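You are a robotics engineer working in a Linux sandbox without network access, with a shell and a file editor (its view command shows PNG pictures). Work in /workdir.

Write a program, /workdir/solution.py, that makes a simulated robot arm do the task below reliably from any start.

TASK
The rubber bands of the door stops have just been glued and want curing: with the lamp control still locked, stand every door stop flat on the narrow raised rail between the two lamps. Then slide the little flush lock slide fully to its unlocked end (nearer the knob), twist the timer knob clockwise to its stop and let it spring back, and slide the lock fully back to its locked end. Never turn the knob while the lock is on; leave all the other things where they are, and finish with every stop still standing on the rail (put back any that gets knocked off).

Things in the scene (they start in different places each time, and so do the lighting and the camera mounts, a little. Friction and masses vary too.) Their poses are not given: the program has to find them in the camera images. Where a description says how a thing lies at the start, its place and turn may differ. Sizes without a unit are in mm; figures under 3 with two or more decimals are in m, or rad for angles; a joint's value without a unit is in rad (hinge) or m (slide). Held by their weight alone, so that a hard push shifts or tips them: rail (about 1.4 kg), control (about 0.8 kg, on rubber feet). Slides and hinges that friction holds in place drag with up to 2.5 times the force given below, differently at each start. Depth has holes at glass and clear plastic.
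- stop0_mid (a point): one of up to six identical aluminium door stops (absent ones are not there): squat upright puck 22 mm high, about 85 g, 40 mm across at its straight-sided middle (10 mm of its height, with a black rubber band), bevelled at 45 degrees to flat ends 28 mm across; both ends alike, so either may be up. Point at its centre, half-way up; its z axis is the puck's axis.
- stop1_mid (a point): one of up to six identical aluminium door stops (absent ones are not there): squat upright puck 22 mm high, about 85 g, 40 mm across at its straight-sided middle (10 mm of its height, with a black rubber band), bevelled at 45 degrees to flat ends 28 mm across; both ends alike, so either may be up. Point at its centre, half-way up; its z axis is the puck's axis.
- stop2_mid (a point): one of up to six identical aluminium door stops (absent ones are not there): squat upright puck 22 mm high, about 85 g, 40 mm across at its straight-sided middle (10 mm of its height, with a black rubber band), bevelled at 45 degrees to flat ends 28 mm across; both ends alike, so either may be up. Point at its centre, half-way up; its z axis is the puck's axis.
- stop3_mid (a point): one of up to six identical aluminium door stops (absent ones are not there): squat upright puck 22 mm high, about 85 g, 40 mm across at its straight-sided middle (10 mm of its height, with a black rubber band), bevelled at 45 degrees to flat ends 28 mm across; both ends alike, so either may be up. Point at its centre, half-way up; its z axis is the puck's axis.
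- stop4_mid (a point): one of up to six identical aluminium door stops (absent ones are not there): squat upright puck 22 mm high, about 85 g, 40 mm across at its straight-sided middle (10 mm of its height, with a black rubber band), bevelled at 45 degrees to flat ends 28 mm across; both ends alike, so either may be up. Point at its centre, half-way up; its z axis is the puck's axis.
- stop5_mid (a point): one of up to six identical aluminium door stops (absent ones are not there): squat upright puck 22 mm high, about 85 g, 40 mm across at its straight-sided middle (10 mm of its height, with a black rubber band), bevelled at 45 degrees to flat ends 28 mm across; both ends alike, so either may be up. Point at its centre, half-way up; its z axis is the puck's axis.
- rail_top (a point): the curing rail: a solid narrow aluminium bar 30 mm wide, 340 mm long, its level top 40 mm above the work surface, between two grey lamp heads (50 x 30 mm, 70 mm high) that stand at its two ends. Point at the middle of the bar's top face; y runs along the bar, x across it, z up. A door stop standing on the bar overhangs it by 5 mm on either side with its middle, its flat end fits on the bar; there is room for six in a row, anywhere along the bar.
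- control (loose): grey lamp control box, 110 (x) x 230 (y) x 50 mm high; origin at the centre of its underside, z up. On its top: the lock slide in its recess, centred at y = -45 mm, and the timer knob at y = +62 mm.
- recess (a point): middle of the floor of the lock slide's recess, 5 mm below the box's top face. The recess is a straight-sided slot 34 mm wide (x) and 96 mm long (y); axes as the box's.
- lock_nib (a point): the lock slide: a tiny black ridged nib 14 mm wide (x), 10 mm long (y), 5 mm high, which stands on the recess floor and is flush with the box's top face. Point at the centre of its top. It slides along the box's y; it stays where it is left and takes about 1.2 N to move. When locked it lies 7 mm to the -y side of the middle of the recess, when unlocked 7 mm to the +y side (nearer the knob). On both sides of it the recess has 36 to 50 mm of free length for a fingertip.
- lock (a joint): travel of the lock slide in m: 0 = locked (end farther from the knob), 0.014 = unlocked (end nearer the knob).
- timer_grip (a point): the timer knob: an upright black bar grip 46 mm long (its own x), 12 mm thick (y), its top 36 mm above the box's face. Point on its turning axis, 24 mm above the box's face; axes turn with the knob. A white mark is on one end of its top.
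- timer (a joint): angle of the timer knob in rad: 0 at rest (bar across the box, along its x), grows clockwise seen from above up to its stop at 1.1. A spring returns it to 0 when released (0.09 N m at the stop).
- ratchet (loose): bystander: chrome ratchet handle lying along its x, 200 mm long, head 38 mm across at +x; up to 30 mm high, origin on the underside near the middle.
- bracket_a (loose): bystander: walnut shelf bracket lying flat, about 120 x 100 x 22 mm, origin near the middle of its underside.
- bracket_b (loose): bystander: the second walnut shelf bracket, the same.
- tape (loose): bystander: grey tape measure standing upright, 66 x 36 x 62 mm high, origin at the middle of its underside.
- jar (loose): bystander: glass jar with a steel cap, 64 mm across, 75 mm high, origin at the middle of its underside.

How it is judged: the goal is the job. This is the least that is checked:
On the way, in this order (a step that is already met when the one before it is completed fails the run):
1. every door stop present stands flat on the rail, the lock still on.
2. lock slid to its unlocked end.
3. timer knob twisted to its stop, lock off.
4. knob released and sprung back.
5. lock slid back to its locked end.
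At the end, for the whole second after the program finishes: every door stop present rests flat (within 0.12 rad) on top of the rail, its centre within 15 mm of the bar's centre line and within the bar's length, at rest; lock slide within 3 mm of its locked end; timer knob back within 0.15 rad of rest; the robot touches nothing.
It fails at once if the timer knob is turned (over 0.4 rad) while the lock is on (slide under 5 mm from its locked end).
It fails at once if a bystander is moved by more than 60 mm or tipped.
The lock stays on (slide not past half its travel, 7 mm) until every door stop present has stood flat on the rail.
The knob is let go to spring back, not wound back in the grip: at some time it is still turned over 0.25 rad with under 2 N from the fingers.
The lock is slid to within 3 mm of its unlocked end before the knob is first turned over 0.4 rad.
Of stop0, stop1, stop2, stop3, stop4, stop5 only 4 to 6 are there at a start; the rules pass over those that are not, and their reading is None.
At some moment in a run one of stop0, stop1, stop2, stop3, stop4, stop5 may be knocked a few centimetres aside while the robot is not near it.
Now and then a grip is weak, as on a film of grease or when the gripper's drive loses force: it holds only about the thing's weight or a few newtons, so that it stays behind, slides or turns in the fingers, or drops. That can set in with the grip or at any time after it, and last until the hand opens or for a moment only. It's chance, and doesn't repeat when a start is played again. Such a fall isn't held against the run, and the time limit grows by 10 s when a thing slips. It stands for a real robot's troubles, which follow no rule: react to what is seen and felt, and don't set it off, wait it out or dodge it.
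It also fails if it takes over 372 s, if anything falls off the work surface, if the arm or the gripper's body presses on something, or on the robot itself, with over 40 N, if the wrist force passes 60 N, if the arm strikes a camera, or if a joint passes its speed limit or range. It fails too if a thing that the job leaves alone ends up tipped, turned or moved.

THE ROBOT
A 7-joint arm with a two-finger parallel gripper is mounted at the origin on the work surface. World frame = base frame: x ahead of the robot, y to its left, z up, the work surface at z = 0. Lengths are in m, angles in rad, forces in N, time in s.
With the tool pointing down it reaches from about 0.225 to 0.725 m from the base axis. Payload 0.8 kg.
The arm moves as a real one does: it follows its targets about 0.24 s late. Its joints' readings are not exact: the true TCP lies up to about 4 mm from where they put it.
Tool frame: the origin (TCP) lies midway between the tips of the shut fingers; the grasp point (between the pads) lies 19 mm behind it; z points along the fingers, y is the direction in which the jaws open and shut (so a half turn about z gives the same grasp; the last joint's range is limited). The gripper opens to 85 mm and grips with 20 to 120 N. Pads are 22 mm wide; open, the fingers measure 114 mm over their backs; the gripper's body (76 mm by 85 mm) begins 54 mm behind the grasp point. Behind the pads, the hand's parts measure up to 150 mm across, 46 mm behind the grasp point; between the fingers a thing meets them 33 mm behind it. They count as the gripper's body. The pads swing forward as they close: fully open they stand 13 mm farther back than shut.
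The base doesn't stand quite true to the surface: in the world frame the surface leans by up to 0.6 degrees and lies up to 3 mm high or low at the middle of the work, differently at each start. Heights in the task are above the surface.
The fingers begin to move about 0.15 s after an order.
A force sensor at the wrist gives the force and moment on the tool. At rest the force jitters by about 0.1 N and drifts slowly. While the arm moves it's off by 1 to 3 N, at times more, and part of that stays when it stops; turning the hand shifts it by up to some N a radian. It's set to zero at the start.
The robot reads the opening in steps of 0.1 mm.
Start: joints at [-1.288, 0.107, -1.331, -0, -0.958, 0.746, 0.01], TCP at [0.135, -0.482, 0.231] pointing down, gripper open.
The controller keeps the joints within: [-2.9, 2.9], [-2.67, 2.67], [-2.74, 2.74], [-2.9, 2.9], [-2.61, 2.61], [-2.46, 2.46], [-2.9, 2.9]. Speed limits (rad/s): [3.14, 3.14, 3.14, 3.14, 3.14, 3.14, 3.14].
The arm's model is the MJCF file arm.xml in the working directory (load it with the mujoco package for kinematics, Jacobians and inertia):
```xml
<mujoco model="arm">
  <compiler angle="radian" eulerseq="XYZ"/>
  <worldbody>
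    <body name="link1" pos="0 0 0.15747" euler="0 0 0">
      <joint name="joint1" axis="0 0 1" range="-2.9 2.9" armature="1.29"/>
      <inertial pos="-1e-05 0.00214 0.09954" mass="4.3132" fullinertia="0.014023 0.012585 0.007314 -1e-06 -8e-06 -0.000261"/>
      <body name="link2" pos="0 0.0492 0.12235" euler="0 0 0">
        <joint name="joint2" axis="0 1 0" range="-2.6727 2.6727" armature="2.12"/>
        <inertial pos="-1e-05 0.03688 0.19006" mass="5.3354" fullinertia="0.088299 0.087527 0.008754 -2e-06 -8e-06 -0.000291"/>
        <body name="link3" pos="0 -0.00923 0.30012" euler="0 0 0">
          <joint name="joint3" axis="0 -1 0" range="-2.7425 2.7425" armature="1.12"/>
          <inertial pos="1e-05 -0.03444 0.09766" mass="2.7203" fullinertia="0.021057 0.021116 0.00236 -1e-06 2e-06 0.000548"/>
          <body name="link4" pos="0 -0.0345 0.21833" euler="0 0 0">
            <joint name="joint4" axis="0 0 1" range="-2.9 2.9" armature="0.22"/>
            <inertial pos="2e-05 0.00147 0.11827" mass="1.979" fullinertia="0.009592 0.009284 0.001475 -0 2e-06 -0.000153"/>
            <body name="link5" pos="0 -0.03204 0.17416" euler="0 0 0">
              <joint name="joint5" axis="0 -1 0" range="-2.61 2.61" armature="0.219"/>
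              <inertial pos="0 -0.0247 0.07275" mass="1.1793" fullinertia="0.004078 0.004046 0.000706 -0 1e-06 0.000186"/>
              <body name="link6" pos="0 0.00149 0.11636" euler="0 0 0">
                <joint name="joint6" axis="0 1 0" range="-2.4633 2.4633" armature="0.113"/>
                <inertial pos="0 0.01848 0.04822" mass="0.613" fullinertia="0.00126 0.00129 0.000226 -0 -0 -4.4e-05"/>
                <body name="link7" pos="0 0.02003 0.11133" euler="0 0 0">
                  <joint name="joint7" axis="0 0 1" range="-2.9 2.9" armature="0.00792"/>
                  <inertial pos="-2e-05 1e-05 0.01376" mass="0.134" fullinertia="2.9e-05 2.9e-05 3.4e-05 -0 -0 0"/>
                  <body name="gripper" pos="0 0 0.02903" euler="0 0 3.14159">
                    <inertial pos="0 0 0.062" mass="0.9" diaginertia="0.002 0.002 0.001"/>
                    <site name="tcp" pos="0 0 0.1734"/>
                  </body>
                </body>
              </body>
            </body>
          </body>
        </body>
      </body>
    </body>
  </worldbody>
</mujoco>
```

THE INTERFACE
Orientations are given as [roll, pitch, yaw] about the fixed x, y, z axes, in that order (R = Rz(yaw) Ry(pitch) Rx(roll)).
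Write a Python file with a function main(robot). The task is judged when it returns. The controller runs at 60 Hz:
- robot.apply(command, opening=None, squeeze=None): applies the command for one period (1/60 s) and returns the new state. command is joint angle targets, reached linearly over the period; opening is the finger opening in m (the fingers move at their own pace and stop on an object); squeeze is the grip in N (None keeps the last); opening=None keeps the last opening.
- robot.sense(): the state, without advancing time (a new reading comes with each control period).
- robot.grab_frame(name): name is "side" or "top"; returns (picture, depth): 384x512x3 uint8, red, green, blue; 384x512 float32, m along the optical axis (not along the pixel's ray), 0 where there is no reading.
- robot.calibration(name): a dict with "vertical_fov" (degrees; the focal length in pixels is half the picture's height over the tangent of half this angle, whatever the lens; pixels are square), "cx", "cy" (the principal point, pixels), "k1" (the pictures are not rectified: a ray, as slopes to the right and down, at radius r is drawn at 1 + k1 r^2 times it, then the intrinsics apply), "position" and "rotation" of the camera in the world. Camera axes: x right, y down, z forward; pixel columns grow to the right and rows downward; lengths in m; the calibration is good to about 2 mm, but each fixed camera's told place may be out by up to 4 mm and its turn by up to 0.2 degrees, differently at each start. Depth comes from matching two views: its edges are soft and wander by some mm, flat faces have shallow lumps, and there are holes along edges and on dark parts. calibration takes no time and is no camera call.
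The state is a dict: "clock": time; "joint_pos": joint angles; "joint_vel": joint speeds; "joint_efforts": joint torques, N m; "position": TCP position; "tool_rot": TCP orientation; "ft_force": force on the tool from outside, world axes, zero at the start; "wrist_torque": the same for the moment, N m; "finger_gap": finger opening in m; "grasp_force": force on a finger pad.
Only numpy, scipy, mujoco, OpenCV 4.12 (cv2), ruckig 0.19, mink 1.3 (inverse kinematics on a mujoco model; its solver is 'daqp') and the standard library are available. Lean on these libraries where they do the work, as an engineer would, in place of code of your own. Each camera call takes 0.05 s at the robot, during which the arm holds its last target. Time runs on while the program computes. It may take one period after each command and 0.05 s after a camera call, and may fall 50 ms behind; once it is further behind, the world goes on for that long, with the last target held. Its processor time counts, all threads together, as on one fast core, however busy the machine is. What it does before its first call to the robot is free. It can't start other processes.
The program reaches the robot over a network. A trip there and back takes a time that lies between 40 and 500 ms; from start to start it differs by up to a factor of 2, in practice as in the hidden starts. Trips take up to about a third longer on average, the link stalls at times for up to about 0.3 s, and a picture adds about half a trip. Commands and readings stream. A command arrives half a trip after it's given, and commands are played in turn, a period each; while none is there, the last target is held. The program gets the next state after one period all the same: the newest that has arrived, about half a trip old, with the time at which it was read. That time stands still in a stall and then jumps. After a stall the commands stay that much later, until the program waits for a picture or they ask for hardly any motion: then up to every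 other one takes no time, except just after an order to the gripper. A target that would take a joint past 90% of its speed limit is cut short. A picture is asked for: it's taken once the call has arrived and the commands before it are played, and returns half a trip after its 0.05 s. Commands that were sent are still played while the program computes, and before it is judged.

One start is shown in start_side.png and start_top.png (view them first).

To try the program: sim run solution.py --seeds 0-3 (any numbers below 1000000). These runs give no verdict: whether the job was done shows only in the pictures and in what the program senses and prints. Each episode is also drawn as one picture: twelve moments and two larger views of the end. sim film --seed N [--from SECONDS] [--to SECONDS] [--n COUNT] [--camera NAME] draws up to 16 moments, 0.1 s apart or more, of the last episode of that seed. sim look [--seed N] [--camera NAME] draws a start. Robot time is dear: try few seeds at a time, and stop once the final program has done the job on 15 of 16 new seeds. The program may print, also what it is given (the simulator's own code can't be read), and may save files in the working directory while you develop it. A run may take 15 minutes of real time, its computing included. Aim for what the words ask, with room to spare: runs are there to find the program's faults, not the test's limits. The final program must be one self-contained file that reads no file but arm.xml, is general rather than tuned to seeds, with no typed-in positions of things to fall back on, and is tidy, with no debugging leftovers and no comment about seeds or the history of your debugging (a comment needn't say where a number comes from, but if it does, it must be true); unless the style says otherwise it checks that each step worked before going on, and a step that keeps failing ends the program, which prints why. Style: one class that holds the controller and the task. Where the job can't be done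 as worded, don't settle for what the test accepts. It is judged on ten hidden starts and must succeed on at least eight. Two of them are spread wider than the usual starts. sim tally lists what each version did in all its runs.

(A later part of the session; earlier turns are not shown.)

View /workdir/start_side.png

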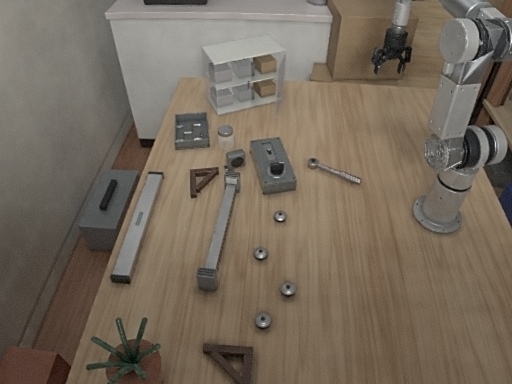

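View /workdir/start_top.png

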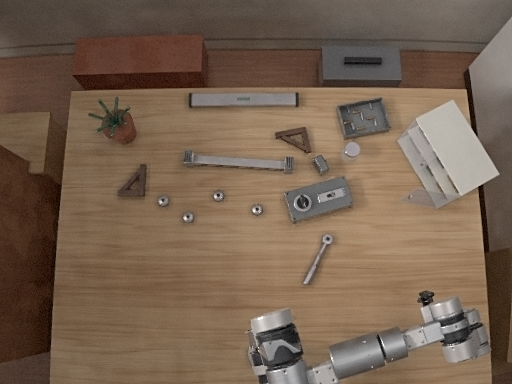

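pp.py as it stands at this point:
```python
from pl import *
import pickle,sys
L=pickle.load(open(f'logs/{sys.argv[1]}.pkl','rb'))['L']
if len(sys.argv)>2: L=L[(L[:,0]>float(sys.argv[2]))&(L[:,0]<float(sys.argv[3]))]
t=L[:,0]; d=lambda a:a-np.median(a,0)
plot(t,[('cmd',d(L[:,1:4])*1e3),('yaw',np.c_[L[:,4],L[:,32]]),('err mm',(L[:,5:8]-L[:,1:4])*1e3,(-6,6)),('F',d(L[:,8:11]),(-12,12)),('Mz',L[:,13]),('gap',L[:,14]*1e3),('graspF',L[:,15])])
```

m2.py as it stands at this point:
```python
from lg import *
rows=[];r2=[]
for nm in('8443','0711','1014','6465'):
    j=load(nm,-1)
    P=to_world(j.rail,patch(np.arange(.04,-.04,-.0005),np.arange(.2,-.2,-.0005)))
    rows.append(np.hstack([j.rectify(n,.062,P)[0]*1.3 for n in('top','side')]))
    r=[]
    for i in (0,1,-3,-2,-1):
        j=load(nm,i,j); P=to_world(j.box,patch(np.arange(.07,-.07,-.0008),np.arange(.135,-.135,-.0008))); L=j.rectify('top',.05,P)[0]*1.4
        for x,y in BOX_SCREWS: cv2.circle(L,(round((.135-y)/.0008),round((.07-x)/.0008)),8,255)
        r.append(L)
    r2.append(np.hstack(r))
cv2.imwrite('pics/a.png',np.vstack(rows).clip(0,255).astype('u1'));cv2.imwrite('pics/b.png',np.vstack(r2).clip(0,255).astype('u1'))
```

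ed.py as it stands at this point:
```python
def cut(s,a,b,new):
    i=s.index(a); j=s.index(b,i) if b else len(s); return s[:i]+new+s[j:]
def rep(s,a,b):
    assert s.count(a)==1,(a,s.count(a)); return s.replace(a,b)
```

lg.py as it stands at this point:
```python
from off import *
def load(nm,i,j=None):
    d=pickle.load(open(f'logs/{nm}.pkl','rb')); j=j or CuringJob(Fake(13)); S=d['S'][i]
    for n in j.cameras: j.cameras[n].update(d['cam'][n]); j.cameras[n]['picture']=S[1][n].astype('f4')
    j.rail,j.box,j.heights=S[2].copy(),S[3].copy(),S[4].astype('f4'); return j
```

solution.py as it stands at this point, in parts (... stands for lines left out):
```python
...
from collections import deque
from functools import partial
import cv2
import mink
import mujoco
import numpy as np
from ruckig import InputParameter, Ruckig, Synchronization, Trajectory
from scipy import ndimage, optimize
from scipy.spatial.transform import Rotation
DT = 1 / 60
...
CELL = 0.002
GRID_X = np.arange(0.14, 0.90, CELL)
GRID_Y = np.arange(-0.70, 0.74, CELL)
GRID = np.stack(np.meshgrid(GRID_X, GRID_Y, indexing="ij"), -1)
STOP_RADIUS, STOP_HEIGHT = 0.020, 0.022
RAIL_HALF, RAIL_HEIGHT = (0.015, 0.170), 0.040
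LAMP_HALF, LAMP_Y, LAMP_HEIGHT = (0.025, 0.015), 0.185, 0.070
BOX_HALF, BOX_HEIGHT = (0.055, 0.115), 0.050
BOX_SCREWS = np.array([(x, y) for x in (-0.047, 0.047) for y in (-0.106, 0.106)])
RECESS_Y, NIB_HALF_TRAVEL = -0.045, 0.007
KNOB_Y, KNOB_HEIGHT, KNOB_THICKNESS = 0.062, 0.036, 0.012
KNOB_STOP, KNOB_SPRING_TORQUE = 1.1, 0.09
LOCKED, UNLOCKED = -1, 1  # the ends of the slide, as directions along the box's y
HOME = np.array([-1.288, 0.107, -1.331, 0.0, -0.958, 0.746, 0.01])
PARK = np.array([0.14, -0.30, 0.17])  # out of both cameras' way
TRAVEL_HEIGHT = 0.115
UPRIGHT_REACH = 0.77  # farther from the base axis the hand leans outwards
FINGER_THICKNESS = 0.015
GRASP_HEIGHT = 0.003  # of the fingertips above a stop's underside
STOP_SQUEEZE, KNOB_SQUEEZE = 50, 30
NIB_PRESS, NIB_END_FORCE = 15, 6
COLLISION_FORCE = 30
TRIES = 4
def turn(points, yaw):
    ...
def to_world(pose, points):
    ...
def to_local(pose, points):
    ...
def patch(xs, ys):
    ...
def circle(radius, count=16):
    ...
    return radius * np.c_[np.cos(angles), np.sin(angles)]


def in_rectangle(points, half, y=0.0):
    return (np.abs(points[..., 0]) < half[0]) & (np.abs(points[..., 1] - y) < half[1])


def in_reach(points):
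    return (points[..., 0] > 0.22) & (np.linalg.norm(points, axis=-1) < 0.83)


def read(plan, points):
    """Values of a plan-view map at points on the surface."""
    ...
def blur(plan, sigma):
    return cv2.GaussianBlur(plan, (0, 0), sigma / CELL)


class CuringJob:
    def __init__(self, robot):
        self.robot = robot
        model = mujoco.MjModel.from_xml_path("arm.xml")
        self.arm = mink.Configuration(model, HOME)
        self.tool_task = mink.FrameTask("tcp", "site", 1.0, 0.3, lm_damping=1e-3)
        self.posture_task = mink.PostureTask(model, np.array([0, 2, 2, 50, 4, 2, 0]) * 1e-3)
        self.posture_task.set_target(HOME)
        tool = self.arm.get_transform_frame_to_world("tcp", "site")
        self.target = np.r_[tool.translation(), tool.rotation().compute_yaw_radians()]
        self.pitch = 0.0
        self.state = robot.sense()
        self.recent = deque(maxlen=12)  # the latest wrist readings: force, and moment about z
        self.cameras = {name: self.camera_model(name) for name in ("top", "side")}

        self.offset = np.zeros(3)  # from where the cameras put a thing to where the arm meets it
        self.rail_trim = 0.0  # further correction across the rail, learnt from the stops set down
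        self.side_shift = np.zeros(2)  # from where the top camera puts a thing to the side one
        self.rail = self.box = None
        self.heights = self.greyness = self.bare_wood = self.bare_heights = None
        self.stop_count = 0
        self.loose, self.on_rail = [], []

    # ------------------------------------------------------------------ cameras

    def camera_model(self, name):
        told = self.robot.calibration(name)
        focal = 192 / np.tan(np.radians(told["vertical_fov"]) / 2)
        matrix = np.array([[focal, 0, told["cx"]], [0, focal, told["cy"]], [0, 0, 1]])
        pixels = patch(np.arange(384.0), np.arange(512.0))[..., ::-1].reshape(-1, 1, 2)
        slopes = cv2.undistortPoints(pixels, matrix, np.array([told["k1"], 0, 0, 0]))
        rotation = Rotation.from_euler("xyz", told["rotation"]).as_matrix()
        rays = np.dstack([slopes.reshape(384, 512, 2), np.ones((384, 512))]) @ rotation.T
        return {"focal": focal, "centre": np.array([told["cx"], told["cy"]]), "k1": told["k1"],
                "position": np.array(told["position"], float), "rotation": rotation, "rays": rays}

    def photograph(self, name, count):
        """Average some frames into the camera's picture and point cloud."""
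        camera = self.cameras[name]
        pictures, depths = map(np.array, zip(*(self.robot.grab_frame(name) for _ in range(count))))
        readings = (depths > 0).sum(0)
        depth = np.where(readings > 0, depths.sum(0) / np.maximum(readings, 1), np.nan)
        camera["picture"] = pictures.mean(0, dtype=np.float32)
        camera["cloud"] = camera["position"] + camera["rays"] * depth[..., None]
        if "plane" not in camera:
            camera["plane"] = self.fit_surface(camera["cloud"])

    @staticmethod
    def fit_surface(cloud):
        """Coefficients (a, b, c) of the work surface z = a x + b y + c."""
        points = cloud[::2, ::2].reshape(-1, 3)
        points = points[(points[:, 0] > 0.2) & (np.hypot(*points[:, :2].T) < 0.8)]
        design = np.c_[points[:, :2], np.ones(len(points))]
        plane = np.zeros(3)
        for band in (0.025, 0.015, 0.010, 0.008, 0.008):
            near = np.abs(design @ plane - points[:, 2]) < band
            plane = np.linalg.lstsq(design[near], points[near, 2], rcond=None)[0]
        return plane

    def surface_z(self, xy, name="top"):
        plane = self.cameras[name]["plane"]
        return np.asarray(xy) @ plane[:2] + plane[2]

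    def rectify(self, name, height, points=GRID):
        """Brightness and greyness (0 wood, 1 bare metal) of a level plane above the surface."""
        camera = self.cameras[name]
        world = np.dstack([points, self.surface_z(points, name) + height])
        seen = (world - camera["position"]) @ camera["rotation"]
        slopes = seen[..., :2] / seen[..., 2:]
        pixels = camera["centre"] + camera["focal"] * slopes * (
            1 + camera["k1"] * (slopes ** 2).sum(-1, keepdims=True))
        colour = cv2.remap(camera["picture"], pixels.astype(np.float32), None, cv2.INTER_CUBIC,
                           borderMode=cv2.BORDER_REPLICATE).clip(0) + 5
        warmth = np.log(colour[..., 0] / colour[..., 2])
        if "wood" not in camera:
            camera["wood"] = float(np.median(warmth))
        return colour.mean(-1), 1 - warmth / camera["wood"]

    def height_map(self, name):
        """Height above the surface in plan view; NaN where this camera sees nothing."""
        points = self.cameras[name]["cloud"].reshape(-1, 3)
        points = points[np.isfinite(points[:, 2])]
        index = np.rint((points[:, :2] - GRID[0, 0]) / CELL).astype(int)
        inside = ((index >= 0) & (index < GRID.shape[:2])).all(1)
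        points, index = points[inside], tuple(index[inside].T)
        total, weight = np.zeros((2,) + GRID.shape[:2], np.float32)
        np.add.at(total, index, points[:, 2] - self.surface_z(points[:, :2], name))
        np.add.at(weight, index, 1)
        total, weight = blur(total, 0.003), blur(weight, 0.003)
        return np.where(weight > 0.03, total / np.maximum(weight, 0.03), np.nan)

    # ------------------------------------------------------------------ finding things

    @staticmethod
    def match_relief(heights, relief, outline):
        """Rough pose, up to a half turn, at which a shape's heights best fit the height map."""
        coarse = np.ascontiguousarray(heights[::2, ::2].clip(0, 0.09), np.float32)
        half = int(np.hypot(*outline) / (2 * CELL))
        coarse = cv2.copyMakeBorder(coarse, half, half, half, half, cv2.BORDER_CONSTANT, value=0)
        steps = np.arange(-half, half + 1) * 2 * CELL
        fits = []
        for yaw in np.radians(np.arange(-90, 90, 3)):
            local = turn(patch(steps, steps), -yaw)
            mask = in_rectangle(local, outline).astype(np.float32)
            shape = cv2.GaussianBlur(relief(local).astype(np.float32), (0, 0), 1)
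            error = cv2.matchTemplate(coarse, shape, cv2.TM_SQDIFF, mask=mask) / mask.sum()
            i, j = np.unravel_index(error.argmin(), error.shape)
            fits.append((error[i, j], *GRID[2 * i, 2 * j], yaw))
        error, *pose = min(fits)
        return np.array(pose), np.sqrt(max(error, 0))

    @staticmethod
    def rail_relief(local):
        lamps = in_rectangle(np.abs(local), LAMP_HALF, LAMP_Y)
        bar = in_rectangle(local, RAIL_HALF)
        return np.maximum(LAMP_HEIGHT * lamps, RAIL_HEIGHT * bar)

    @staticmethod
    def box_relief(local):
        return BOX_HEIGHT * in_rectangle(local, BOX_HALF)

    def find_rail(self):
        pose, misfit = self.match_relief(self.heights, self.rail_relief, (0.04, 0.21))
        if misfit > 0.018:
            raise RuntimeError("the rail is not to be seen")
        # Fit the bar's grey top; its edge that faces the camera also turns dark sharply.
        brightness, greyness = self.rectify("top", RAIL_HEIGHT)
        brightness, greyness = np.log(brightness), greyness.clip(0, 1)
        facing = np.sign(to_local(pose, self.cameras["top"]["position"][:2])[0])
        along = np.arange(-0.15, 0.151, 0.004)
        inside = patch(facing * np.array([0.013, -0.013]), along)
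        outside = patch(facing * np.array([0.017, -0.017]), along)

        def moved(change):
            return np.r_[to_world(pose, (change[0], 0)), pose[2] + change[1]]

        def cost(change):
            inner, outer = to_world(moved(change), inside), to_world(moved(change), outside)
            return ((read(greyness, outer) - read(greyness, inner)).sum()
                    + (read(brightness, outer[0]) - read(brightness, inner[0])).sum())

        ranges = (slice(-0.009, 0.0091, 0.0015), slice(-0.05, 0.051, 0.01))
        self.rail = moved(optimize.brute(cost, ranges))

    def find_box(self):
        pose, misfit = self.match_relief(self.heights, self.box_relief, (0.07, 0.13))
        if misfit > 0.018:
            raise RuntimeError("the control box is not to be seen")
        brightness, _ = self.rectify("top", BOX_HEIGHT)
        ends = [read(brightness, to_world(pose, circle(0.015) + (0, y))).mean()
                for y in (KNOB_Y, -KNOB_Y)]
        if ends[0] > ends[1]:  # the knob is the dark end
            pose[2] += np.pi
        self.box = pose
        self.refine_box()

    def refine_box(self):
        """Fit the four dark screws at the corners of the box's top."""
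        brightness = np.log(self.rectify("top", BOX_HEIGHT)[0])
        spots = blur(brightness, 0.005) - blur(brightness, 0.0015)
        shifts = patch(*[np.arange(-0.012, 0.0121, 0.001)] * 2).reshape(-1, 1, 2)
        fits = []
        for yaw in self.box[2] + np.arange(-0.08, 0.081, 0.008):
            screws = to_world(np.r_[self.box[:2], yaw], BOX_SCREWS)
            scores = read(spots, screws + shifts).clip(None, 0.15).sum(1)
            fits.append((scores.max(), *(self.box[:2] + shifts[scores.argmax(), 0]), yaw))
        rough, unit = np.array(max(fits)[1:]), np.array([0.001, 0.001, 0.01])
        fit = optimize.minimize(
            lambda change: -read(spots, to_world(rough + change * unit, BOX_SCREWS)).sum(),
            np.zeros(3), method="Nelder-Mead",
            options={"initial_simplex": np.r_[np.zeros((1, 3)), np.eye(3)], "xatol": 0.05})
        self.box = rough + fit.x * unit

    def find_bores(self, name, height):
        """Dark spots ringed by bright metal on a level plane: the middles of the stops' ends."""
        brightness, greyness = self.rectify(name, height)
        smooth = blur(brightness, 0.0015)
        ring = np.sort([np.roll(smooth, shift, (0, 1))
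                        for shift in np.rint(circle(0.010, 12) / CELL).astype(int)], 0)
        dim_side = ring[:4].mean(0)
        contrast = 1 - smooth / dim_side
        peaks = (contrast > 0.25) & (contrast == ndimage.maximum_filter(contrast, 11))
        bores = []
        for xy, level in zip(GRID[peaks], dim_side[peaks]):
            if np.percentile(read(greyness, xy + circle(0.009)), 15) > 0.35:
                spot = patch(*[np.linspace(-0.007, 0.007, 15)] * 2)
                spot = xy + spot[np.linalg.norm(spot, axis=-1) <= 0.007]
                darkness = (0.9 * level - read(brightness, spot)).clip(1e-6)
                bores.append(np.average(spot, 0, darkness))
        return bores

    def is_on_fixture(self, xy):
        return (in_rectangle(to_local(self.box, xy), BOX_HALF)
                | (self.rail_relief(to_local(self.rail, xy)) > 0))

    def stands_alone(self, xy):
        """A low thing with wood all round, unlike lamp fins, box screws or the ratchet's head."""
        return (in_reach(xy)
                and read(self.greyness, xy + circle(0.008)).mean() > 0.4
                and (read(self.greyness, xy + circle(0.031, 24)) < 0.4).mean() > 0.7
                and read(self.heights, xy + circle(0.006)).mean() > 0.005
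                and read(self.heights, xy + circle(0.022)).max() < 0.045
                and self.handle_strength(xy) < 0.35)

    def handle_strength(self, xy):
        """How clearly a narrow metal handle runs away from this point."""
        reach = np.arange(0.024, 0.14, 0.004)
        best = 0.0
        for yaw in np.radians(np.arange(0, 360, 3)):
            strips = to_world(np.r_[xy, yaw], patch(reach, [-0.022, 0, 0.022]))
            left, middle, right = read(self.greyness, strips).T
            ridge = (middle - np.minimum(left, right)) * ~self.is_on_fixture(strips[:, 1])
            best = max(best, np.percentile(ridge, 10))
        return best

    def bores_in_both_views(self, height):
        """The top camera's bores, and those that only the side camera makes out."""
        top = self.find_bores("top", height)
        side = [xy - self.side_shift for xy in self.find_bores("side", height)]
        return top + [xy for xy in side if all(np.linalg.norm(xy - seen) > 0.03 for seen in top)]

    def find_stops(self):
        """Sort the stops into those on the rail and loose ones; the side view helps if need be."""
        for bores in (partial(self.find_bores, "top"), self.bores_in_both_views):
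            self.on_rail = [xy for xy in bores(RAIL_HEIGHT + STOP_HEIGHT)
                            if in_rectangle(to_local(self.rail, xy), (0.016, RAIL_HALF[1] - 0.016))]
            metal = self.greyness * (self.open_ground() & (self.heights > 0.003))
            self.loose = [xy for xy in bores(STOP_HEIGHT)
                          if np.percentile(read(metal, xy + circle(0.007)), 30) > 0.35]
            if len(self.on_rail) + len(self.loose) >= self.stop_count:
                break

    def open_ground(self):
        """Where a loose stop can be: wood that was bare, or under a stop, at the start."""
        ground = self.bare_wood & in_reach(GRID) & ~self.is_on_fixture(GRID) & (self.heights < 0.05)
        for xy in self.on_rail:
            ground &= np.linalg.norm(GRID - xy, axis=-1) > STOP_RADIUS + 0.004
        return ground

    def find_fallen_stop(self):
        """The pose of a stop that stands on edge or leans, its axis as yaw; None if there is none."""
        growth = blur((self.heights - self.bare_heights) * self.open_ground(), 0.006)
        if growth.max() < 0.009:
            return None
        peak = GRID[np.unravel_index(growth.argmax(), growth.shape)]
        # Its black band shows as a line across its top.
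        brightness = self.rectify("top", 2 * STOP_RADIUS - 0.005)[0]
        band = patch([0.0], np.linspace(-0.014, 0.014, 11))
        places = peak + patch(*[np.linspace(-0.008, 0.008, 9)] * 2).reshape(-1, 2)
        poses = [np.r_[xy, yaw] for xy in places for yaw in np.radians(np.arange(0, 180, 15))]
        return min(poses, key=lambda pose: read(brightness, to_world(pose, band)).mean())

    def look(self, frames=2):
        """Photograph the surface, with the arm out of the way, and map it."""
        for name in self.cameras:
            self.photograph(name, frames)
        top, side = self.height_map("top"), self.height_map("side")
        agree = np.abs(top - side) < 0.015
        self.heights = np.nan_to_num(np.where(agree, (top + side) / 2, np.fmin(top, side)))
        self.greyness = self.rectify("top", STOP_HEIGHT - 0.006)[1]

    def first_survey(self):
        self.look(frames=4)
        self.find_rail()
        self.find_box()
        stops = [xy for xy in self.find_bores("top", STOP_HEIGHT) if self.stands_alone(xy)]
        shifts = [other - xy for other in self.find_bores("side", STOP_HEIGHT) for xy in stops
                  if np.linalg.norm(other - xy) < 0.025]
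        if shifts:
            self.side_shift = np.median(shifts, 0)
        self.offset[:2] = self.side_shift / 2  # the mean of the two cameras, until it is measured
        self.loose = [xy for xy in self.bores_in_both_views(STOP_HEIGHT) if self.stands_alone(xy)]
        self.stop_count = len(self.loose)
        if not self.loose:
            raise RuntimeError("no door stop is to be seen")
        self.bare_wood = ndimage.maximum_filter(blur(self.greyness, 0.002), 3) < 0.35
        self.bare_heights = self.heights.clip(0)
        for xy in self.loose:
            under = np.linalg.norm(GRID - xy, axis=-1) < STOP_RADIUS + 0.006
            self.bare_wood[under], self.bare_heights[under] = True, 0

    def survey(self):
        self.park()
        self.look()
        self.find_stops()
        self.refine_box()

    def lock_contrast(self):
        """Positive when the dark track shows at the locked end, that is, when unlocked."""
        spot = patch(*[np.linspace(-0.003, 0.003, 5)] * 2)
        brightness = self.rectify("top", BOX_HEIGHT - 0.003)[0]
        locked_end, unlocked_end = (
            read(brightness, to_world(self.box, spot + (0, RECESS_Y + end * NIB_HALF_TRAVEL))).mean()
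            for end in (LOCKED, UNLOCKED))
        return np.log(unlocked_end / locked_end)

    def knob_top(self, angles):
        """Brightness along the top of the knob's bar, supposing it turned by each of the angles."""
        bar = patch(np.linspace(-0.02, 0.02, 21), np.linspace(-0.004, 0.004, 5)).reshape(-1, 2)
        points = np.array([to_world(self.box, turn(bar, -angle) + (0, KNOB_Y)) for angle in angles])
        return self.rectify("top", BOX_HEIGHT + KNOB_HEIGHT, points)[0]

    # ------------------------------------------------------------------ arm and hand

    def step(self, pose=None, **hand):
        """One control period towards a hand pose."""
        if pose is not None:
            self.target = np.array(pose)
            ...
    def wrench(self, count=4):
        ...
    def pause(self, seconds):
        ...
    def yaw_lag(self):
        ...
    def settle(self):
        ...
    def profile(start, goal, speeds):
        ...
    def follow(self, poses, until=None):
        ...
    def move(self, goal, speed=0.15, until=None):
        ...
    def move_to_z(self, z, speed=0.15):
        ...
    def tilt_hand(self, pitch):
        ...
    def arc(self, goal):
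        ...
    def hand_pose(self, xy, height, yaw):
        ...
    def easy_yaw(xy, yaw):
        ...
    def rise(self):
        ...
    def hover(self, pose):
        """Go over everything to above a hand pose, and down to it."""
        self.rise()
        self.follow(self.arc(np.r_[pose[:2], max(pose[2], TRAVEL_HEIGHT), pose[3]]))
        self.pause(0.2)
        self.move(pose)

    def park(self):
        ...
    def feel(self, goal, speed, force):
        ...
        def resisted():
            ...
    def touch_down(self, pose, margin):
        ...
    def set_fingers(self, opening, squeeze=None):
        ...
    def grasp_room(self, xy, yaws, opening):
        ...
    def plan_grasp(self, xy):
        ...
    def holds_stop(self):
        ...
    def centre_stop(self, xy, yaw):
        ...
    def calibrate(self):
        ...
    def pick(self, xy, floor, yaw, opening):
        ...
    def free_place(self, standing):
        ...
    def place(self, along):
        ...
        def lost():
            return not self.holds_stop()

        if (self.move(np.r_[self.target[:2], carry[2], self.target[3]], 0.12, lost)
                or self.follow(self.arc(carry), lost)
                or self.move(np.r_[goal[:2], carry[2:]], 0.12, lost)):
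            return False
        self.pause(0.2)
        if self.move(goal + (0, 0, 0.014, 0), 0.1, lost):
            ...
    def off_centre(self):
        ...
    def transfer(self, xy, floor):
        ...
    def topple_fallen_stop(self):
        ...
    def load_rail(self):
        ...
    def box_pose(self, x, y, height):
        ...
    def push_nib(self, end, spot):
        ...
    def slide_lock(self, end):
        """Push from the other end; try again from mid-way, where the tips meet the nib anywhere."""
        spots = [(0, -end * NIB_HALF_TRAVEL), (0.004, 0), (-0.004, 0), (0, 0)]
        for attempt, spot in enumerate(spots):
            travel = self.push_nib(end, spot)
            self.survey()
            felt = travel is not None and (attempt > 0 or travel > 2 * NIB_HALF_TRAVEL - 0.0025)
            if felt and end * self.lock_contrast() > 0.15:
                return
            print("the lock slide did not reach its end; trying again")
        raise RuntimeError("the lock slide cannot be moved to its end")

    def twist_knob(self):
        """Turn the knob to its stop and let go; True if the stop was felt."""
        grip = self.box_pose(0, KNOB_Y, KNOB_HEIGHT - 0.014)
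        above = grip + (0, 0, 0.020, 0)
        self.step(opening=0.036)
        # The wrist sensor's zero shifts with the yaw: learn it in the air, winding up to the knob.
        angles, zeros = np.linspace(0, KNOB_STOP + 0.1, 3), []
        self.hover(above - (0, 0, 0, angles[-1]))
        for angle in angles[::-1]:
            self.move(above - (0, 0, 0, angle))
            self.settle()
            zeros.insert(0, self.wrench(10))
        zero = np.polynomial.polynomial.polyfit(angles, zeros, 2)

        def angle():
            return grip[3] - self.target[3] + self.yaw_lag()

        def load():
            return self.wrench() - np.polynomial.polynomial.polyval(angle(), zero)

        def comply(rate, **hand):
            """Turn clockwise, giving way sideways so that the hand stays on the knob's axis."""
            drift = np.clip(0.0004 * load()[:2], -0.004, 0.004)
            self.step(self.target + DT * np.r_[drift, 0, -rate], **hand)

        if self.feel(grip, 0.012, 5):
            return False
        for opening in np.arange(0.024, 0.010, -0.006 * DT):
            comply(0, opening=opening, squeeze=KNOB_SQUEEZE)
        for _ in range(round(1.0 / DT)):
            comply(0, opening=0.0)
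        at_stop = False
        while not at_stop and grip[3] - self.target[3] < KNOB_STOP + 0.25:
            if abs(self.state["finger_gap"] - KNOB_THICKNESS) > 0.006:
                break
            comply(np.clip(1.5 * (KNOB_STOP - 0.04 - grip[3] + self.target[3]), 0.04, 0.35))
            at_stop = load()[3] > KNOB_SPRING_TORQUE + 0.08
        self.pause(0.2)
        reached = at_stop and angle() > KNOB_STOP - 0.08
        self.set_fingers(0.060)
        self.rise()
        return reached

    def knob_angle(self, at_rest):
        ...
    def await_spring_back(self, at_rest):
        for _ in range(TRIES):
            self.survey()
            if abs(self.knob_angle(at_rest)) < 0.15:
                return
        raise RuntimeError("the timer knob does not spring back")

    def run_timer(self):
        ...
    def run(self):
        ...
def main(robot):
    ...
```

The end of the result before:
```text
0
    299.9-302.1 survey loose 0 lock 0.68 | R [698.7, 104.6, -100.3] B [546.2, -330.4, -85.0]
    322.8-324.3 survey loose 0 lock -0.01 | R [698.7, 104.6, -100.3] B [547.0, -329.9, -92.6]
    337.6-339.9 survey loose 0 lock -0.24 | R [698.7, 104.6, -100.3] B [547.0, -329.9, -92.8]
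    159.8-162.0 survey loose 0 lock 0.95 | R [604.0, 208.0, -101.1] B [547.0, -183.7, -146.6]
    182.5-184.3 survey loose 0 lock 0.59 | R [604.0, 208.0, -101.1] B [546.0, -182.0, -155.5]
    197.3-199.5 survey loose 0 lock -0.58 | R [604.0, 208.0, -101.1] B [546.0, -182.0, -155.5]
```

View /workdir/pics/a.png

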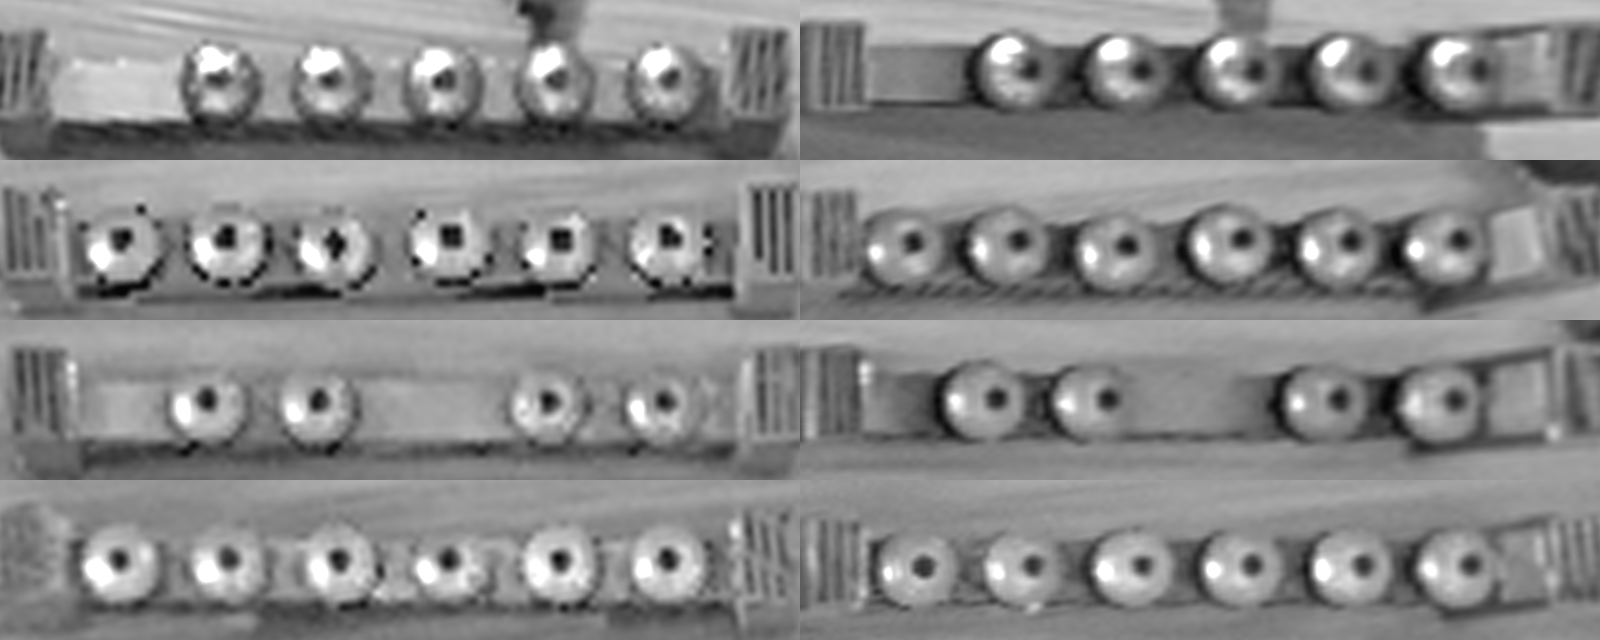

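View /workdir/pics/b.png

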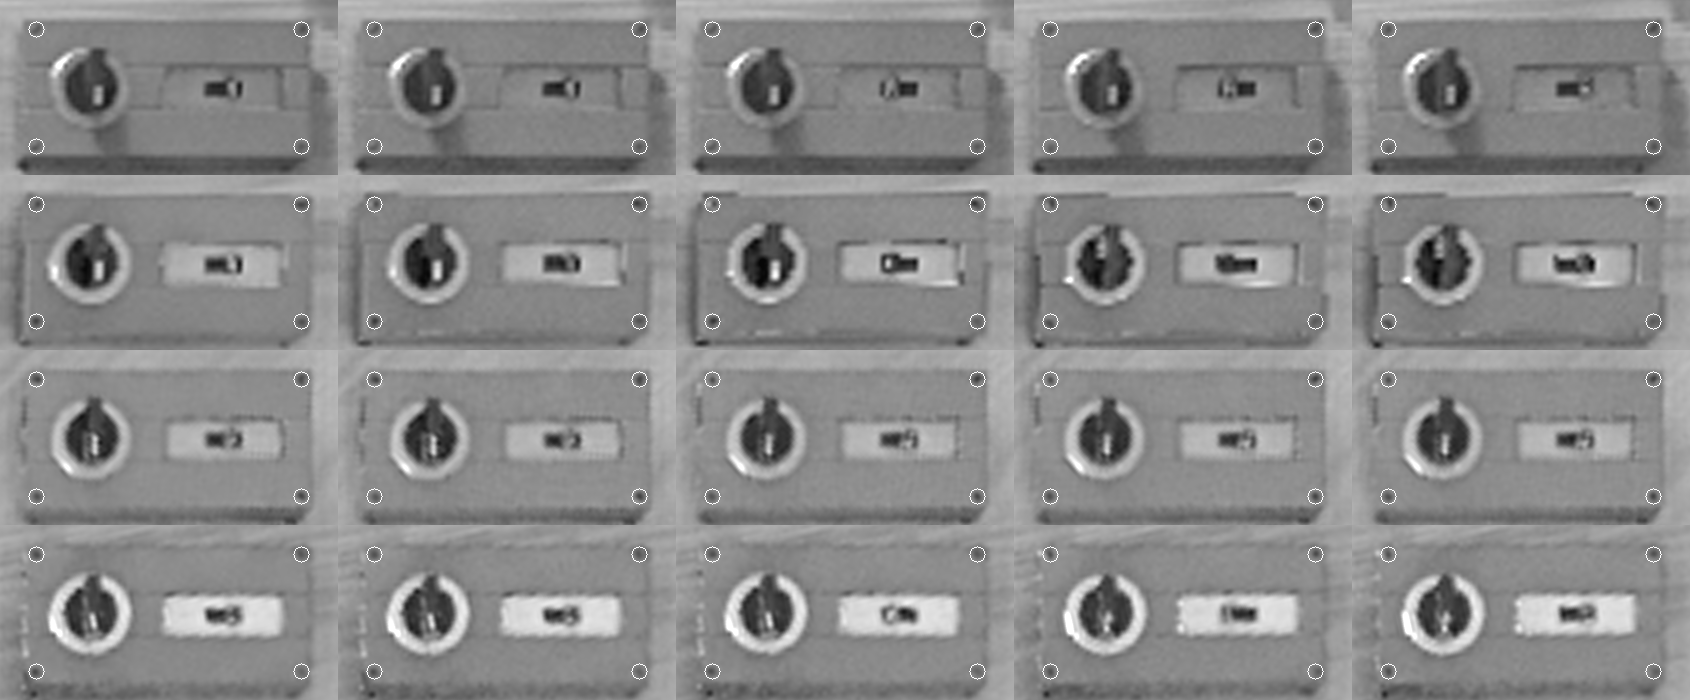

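```bash
cd /workdir; python pp.py 8443 155 167; cat > m2.py <<'E'
from lg import *
np.set_printoptions(precision=2,suppress=True,linewidth=200,threshold=99999)
R=[]
j=None
for nm in('8443','0711','1014','6465','2528'):
    n=len(pickle.load(open(f'logs/{nm}.pkl','rb'))['S']); j=load(nm,0,j)
    t=j.find_bores('top',.022); j.side_shift=np.median([o-p for o in j.find_bores('side',.022) for p in t if np.linalg.norm(o-p)<.02 and p[1]>-.1],0)
    for i in range(n):
        j=load(nm,i,j); B={c:[p-(j.side_shift if c=='side' else 0) for p in j.find_bores(c,.062)] for c in('top','side')}
        for c,o in(('top','side'),('side','top')):
            L,G=j.rectify(c,.062); sm=blur(L,.002)
            for p in B[c]:
                if not in_rectangle(to_local(j.rail,p),(.016,.154)): continue
                d=min([np.linalg.norm(p-q) for q in B[o]]+[1]); p=p+(j.side_shift if c=='side' else 0)
                ring=np.sort(read(sm,p+circle(.009,12))); c0=read(sm,p[None])[0]
                R.append((c=='side',d<.006,1-c0/ring[:4].mean(),1-c0/ring[:2].mean(),(ring[:4].mean()-c0)/np.median(L),ring.mean()/np.median(L),read(j.heights,p+circle(.005)).mean()*1e3,d*1e3))
        if i in(0,1) or i>n-4:
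            out=[]
            for c in('top','side'):
              for h in(.047,.05):
                b=j.rectify(c,h)[0]; sp=patch(*[np.linspace(-.003,.003,5)]*2)
                v=[read(b,to_world(j.box,sp+(0,RECESS_Y+e*.007))+(j.side_shift if c=='side' else 0)).mean() for e in(-1,1)]; out.append(np.log(v[1]/v[0]))
            print(nm,i,np.array(out))
R=np.array(R)
for c in(0,1):
  for t in(1,0):
    m=(R[:,0]==c)&(R[:,1]==t); print('side' if c else 'top','true' if t else 'ghost',m.sum())
    if m.any(): print(np.percentile(R[m,2:],[0,5,50,95,100],axis=0))
E
python m2.py
```

View /workdir/pics/p.png

```text
8443 0 [-1.02 -0.96 -1.14 -0.66]
8443 1 [-1.04 -1.   -1.16 -0.65]
8443 7 [0.98 0.93 0.57 0.28]
8443 8 [0.95 0.9  0.54 0.25]
8443 9 [-0.93 -0.86 -1.16 -0.91]
0711 0 [-1.   -0.88 -1.06 -1.05]
0711 1 [-0.63 -0.62 -0.98 -1.1 ]
0711 17 [ 0.69  0.52 -0.3  -0.04]
0711 18 [-0.02 -0.06  0.36  0.37]
0711 19 [-0.24 -0.03 -0.92 -1.2 ]
1014 0 [-0.74 -0.62 -0.5  -0.67]
1014 1 [-0.73 -0.58 -0.34 -0.53]
1014 9 [-0.69 -0.59  0.11 -0.06]
1014 10 [-0.7  -0.61  0.11 -0.06]
1014 11 [-0.77 -0.67  0.08 -0.1 ]
6465 0 [-0.37 -0.25 -1.08 -0.68]
6465 1 [-0.35 -0.24 -1.13 -0.72]
6465 8 [ 0.95  0.82  0.6  -0.05]
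6465 9 [0.59 0.51 0.53 0.2 ]
6465 10 [-0.59 -0.55 -1.17 -1.01]
2528 0 [-0.78 -0.67 -0.65 -0.67]
2528 1 [-0.79 -0.67 -0.62 -0.64]
2528 8 [-0.76 -0.65 -0.66 -0.67]
2528 9 [0.97 0.87 0.34 0.27]
2528 10 [-0.96 -0.97 -0.5  -0.54]
top true 200
[[ 0.18  0.17  0.12  0.83 37.76  0.07]
 [ 0.42  0.38  0.37  1.05 47.98  0.24]
 [ 0.66  0.65  0.69  1.17 57.27  0.94]
 [ 0.75  0.74  0.83  1.32 61.51  3.2 ]
 [ 0.78  0.78  0.87  1.35 63.78  5.64]]
top ghost 26
[[ 0.15  0.12  0.1   0.85 24.64  6.01]
 [ 0.17  0.14  0.12  0.85 27.1   6.12]
 [ 0.25  0.23  0.2   0.91 43.31 19.46]
 [ 0.44  0.41  0.29  1.12 46.62 21.37]
 [ 0.45  0.41  0.3   1.12 47.29 22.52]]
side true 200
[[ 0.25  0.2   0.13  0.63 36.47  0.07]
 [ 0.38  0.36  0.25  0.79 45.67  0.24]
 [ 0.52  0.52  0.45  0.96 57.6   0.94]
 [ 0.62  0.62  0.58  1.09 61.4   3.2 ]
 [ 0.66  0.65  0.62  1.16 64.11  5.64]]
side ghost 125
[[ 0.18  0.02  0.1   0.39 15.27  6.01]
 [ 0.23  0.07  0.12  0.46 23.5  12.49]
 [ 0.39  0.29  0.16  0.71 39.83 25.64]
 [ 0.67  0.62  0.25  0.86 49.51 32.26]
 [ 0.69  0.64  0.26  0.95 52.98 36.21]]
```

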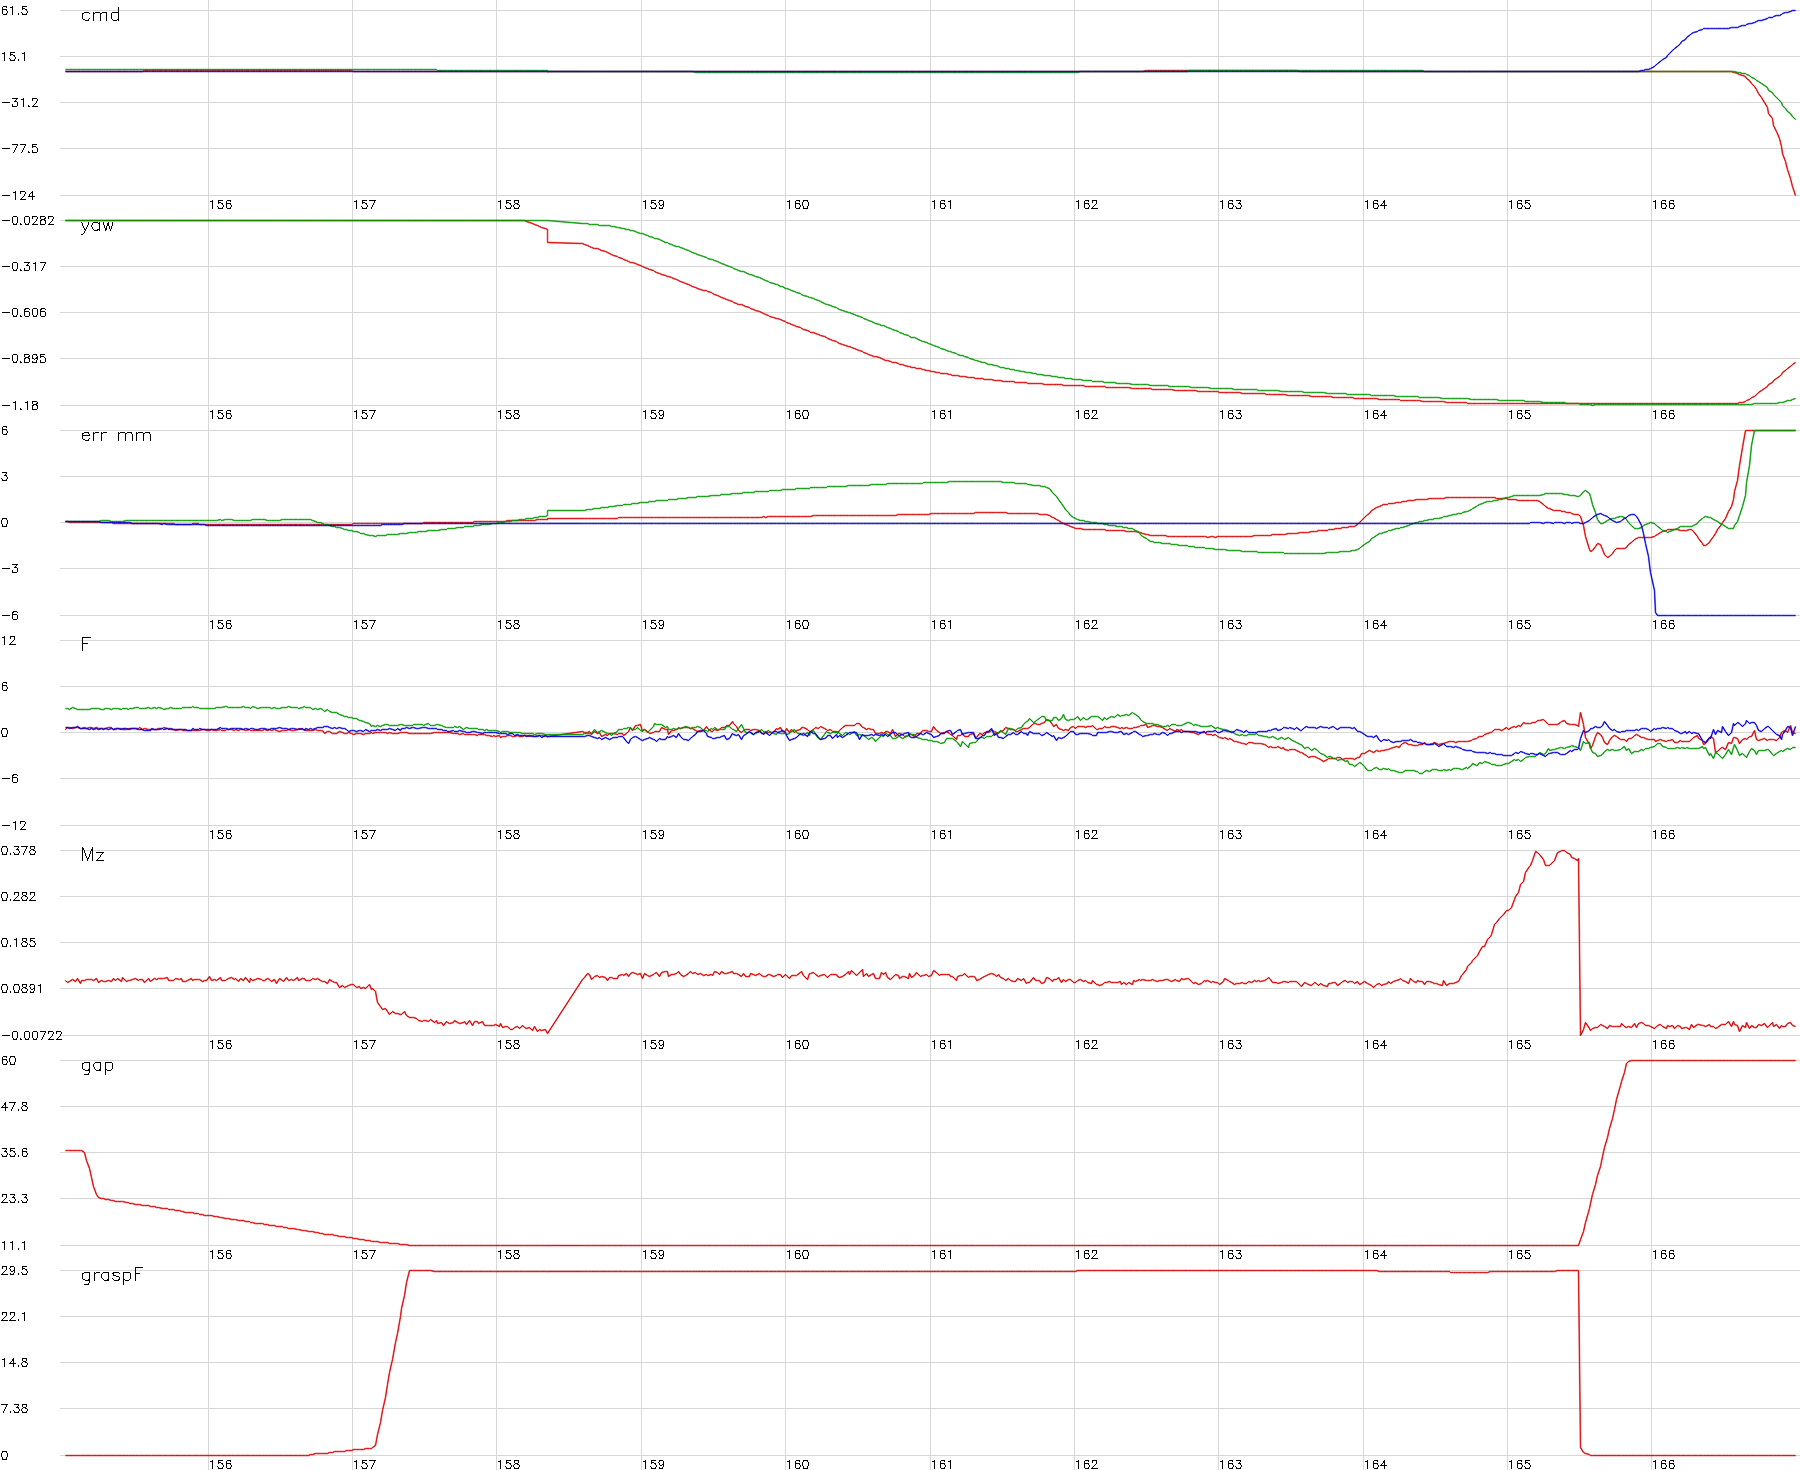

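```bash
cd /workdir; python - <<'E'
from ed import *
s=open('solution.py').read()
s=cut(s,"    def find_bores","    def is_on_fixture",'''    def find_bores(self, name, height):
        """Dark spots ringed by bright metal on a level plane: the middles of the stops' ends.

        Bits of a stop's black band look alike, so only the clearest spot per stop's width counts.
        """
        brightness, greyness = self.rectify(name, height)
        smooth = blur(brightness, 0.0015)
        ring = np.sort([np.roll(smooth, shift, (0, 1))
                        for shift in np.rint(circle(0.010, 12) / CELL).astype(int)], 0)
        dim_side = ring[:4].mean(0)
        dip = (dim_side - smooth) / np.median(brightness)
        peaks = (dip > 0.23) & (dip == ndimage.maximum_filter(dip, 11))
        order = np.argsort(-dip[peaks])
        window = patch(*[np.linspace(-0.007, 0.007, 15)] * 2)
        window = window[np.linalg.norm(window, axis=-1) <= 0.007]
        bores = []
        for xy, level in zip(GRID[peaks][order], dim_side[peaks][order]):
            if is_apart(xy, bores) and np.percentile(read(greyness, xy + circle(0.009)), 15) > 0.35:
                darkness = (0.9 * level - read(brightness, xy + window)).clip(1e-6)
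                bores.append(np.average(xy + window, 0, darkness))
        return bores

''')
s=rep(s,"if all(np.linalg.norm(xy - seen) > 0.03 for seen in top)]","if is_apart(xy, top)]")
s=rep(s,"def in_reach(",'''def is_apart(xy, stops):
    return all(np.linalg.norm(xy - other) > 1.7 * STOP_RADIUS for other in stops)


def in_reach(''')
s=rep(s,'''                            if in_rectangle(to_local(self.rail, xy), (0.016, RAIL_HALF[1] - 0.016))]
''','''                            if in_rectangle(to_local(self.rail, xy), (0.016, RAIL_HALF[1] - 0.016))
                            and read(self.heights, xy + circle(0.008)).max() > RAIL_HEIGHT + 0.005]
''')
s=cut(s,"    def lock_contrast","    # ------------------------------------------------------------------ arm",'''    def box_brightness(self, points, height):
        """Both cameras' brightness at rows of points of the box, at a height above its face."""
        world = to_world(self.box, points)
        return np.hstack([self.rectify("top", BOX_HEIGHT + height, world)[0],
                          self.rectify("side", BOX_HEIGHT + height, world + self.side_shift)[0]])

    def lock_contrast(self):
        """Positive when the dark track shows at the locked end, that is, when unlocked."""
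        spot = patch(*[np.linspace(-0.003, 0.003, 5)] * 2) + (0, RECESS_Y)
        locked_end, unlocked_end = (
            self.box_brightness(spot + (0, end * NIB_HALF_TRAVEL), -0.003).mean()
            for end in (LOCKED, UNLOCKED))
        return np.log(unlocked_end / locked_end)

    def knob_top(self, angles):
        """Brightness over the top of the knob's bar, supposing it turned by each of the angles."""
        bar = patch(np.linspace(-0.026, 0.026, 27), np.linspace(-0.012, 0.012, 13)).reshape(-1, 2)
        points = np.array([turn(bar, -angle) + (0, KNOB_Y) for angle in angles])
        return self.box_brightness(points, KNOB_HEIGHT)

''')
s=rep(s,'''            felt = travel is not None and (attempt > 0 or travel > 2 * NIB_HALF_TRAVEL - 0.0025)
            if felt and end * self.lock_contrast() > 0.15:
                return
''','''            # After a full stroke the cameras need only not disagree; else they must confirm it.
            if travel is not None:
                full_stroke = travel > 2 * NIB_HALF_TRAVEL - 0.0025
                seen = end * self.lock_contrast()
                if seen > -0.2 if full_stroke else attempt > 0 and seen > 0.1:
                    return
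''')
s=rep(s,"abs(self.knob_angle(at_rest)) < 0.15","self.knob_angle(at_rest) < 0.2")
s=rep(s,"            drift = np.clip(0.0004 * load()[:2], -0.004, 0.004)\n","            force = load()[:2]\n            drift = np.clip(0.0005 * (force - force.clip(-2, 2)), -0.004, 0.004)\n")
s=rep(s,'''        self.pause(0.2)
        reached = at_stop and angle() > KNOB_STOP - 0.08
''','''        reached = at_stop and angle() > KNOB_STOP - 0.08
        self.step(self.target - (0, 0, 0, self.yaw_lag() / 2))
        self.pause(0.2)
''')
open('solution.py','w').write(s)
E
cat > m2.py <<'E'
from lg import *
import solution
np.set_printoptions(precision=2,suppress=True,linewidth=200,threshold=99999)
for nm,k in(('8443',1),('0711',2),('1014',3),('6465',4),('2528',10)):
    n=len(pickle.load(open(f'logs/{nm}.pkl','rb'))['S']); j=CuringJob(Fake(k)); j.first_survey(); N=j.stop_count; r=[];dips=[];hs=[];lc=[];ka=[];rest=j.knob_top([0.])[0]
    for i in range(n):
        j=load(nm,i,j); j.greyness=j.rectify('top',.016)[1]; j.stop_count=N; j.find_stops(); a=(len(j.loose),len(j.on_rail))
        L=j.rectify('top',.062)[0]; sm=blur(L,.0015)
        for p in j.on_rail: dips.append((np.sort(read(sm,p+circle(.01,12)))[:4].mean()-read(sm,p[None])[0])/np.median(L)); hs.append(read(j.heights,p+circle(.008)).max()*1e3)
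        j.stop_count=9; j.find_stops(); r.append('%d+%d/%d'%(*a,len(j.loose)+len(j.on_rail))); lc.append(j.lock_contrast()); ka.append(j.knob_angle(rest))
    print(nm,N,' '.join(r),'dip',np.min(dips).round(2),'h',np.min(hs).round(1)); print('   ',np.array(lc)[[0,-4,-3,-2,-1]],np.array(ka)[-4:])
for k in range(16):
    j=CuringJob(Fake(k)); j.first_survey(); L=j.rectify('top',.022)[0]; sm=blur(L,.0015)
    print(k,j.stop_count,min((np.sort(read(sm,p+circle(.01,12)))[:4].mean()-read(sm,p[None])[0])/np.median(L) for p in j.loose).round(2),j.lock_contrast().round(2),end=' | ')
E
python m2.py
```

```text
8443 5 5+0/5 5+0/5 4+1/5 3+2/5 2+3/5 1+4/5 0+5/5 0+5/5 0+5/5 0+5/5 dip 0.39 h 53.7
    [-1.11 -1.07  0.78  0.75 -1.06] [-0.   -0.   -0.02 -0.02]
0711 6 6+0/6 6+0/6 5+1/6 4+2/6 3+3/6 3+3/6 3+3/6 3+3/6 3+3/6 3+3/6 3+3/6 3+3/6 2+4/6 3+3/6 2+4/6 1+5/6 0+6/6 0+6/6 0+6/6 0+6/6 dip 0.79 h 56.4
    [-1.07 -0.83  0.17  0.26 -0.6 ] [-0.04 -0.04  0.04  0.04]
1014 4 4+0/4 4+0/4 4+0/4 3+1/4 2+2/4 1+3/4 0+4/4 0+4/4 0+4/4 0+4/4 1+3/4 0+4/4 dip 0.67 h 57.2
    [-0.65  0.6  -0.38 -0.39 -0.44] [0.08 0.08 0.08 0.08]
6465 6 6+0/6 6+0/6 5+1/6 4+2/6 3+3/6 2+4/6 1+5/6 0+6/6 0+6/6 0+6/6 0+6/6 dip 0.67 h 57.0
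    [-0.79 -0.78  0.78  0.58 -0.96] [-0.   -0.    0.04  0.02]
2528 5 5+0/5 5+0/5 5+0/5 4+1/5 4+1/5 3+2/5 2+3/5 1+4/5 0+5/5 0+5/5 0+5/5 dip 0.64 h 54.3
    [-0.73 -0.73 -0.73  0.65 -0.74] [-0. -0. -0. -0.]
0 6 0.78 -0.99 | 1 5 0.39 -1.1 | 2 6 0.64 -1.06 | 3 4 0.63 -0.55 | 4 6 0.67 -0.82 | 5 4 0.52 -1.25 | 6 6 0.47 -0.76 | 7 5 0.55 -0.94 | 8 4 0.83 -0.97 | 9 4 0.42 -0.83 | 10 5 0.59 -0.72 | 11 4 0.49 -0.94 | 12 5 0.66 -1.08 | 13 4 0.52 -0.81 | 14 4 0.38 -1.04 | 15 4 0.42 -0.84 |
```

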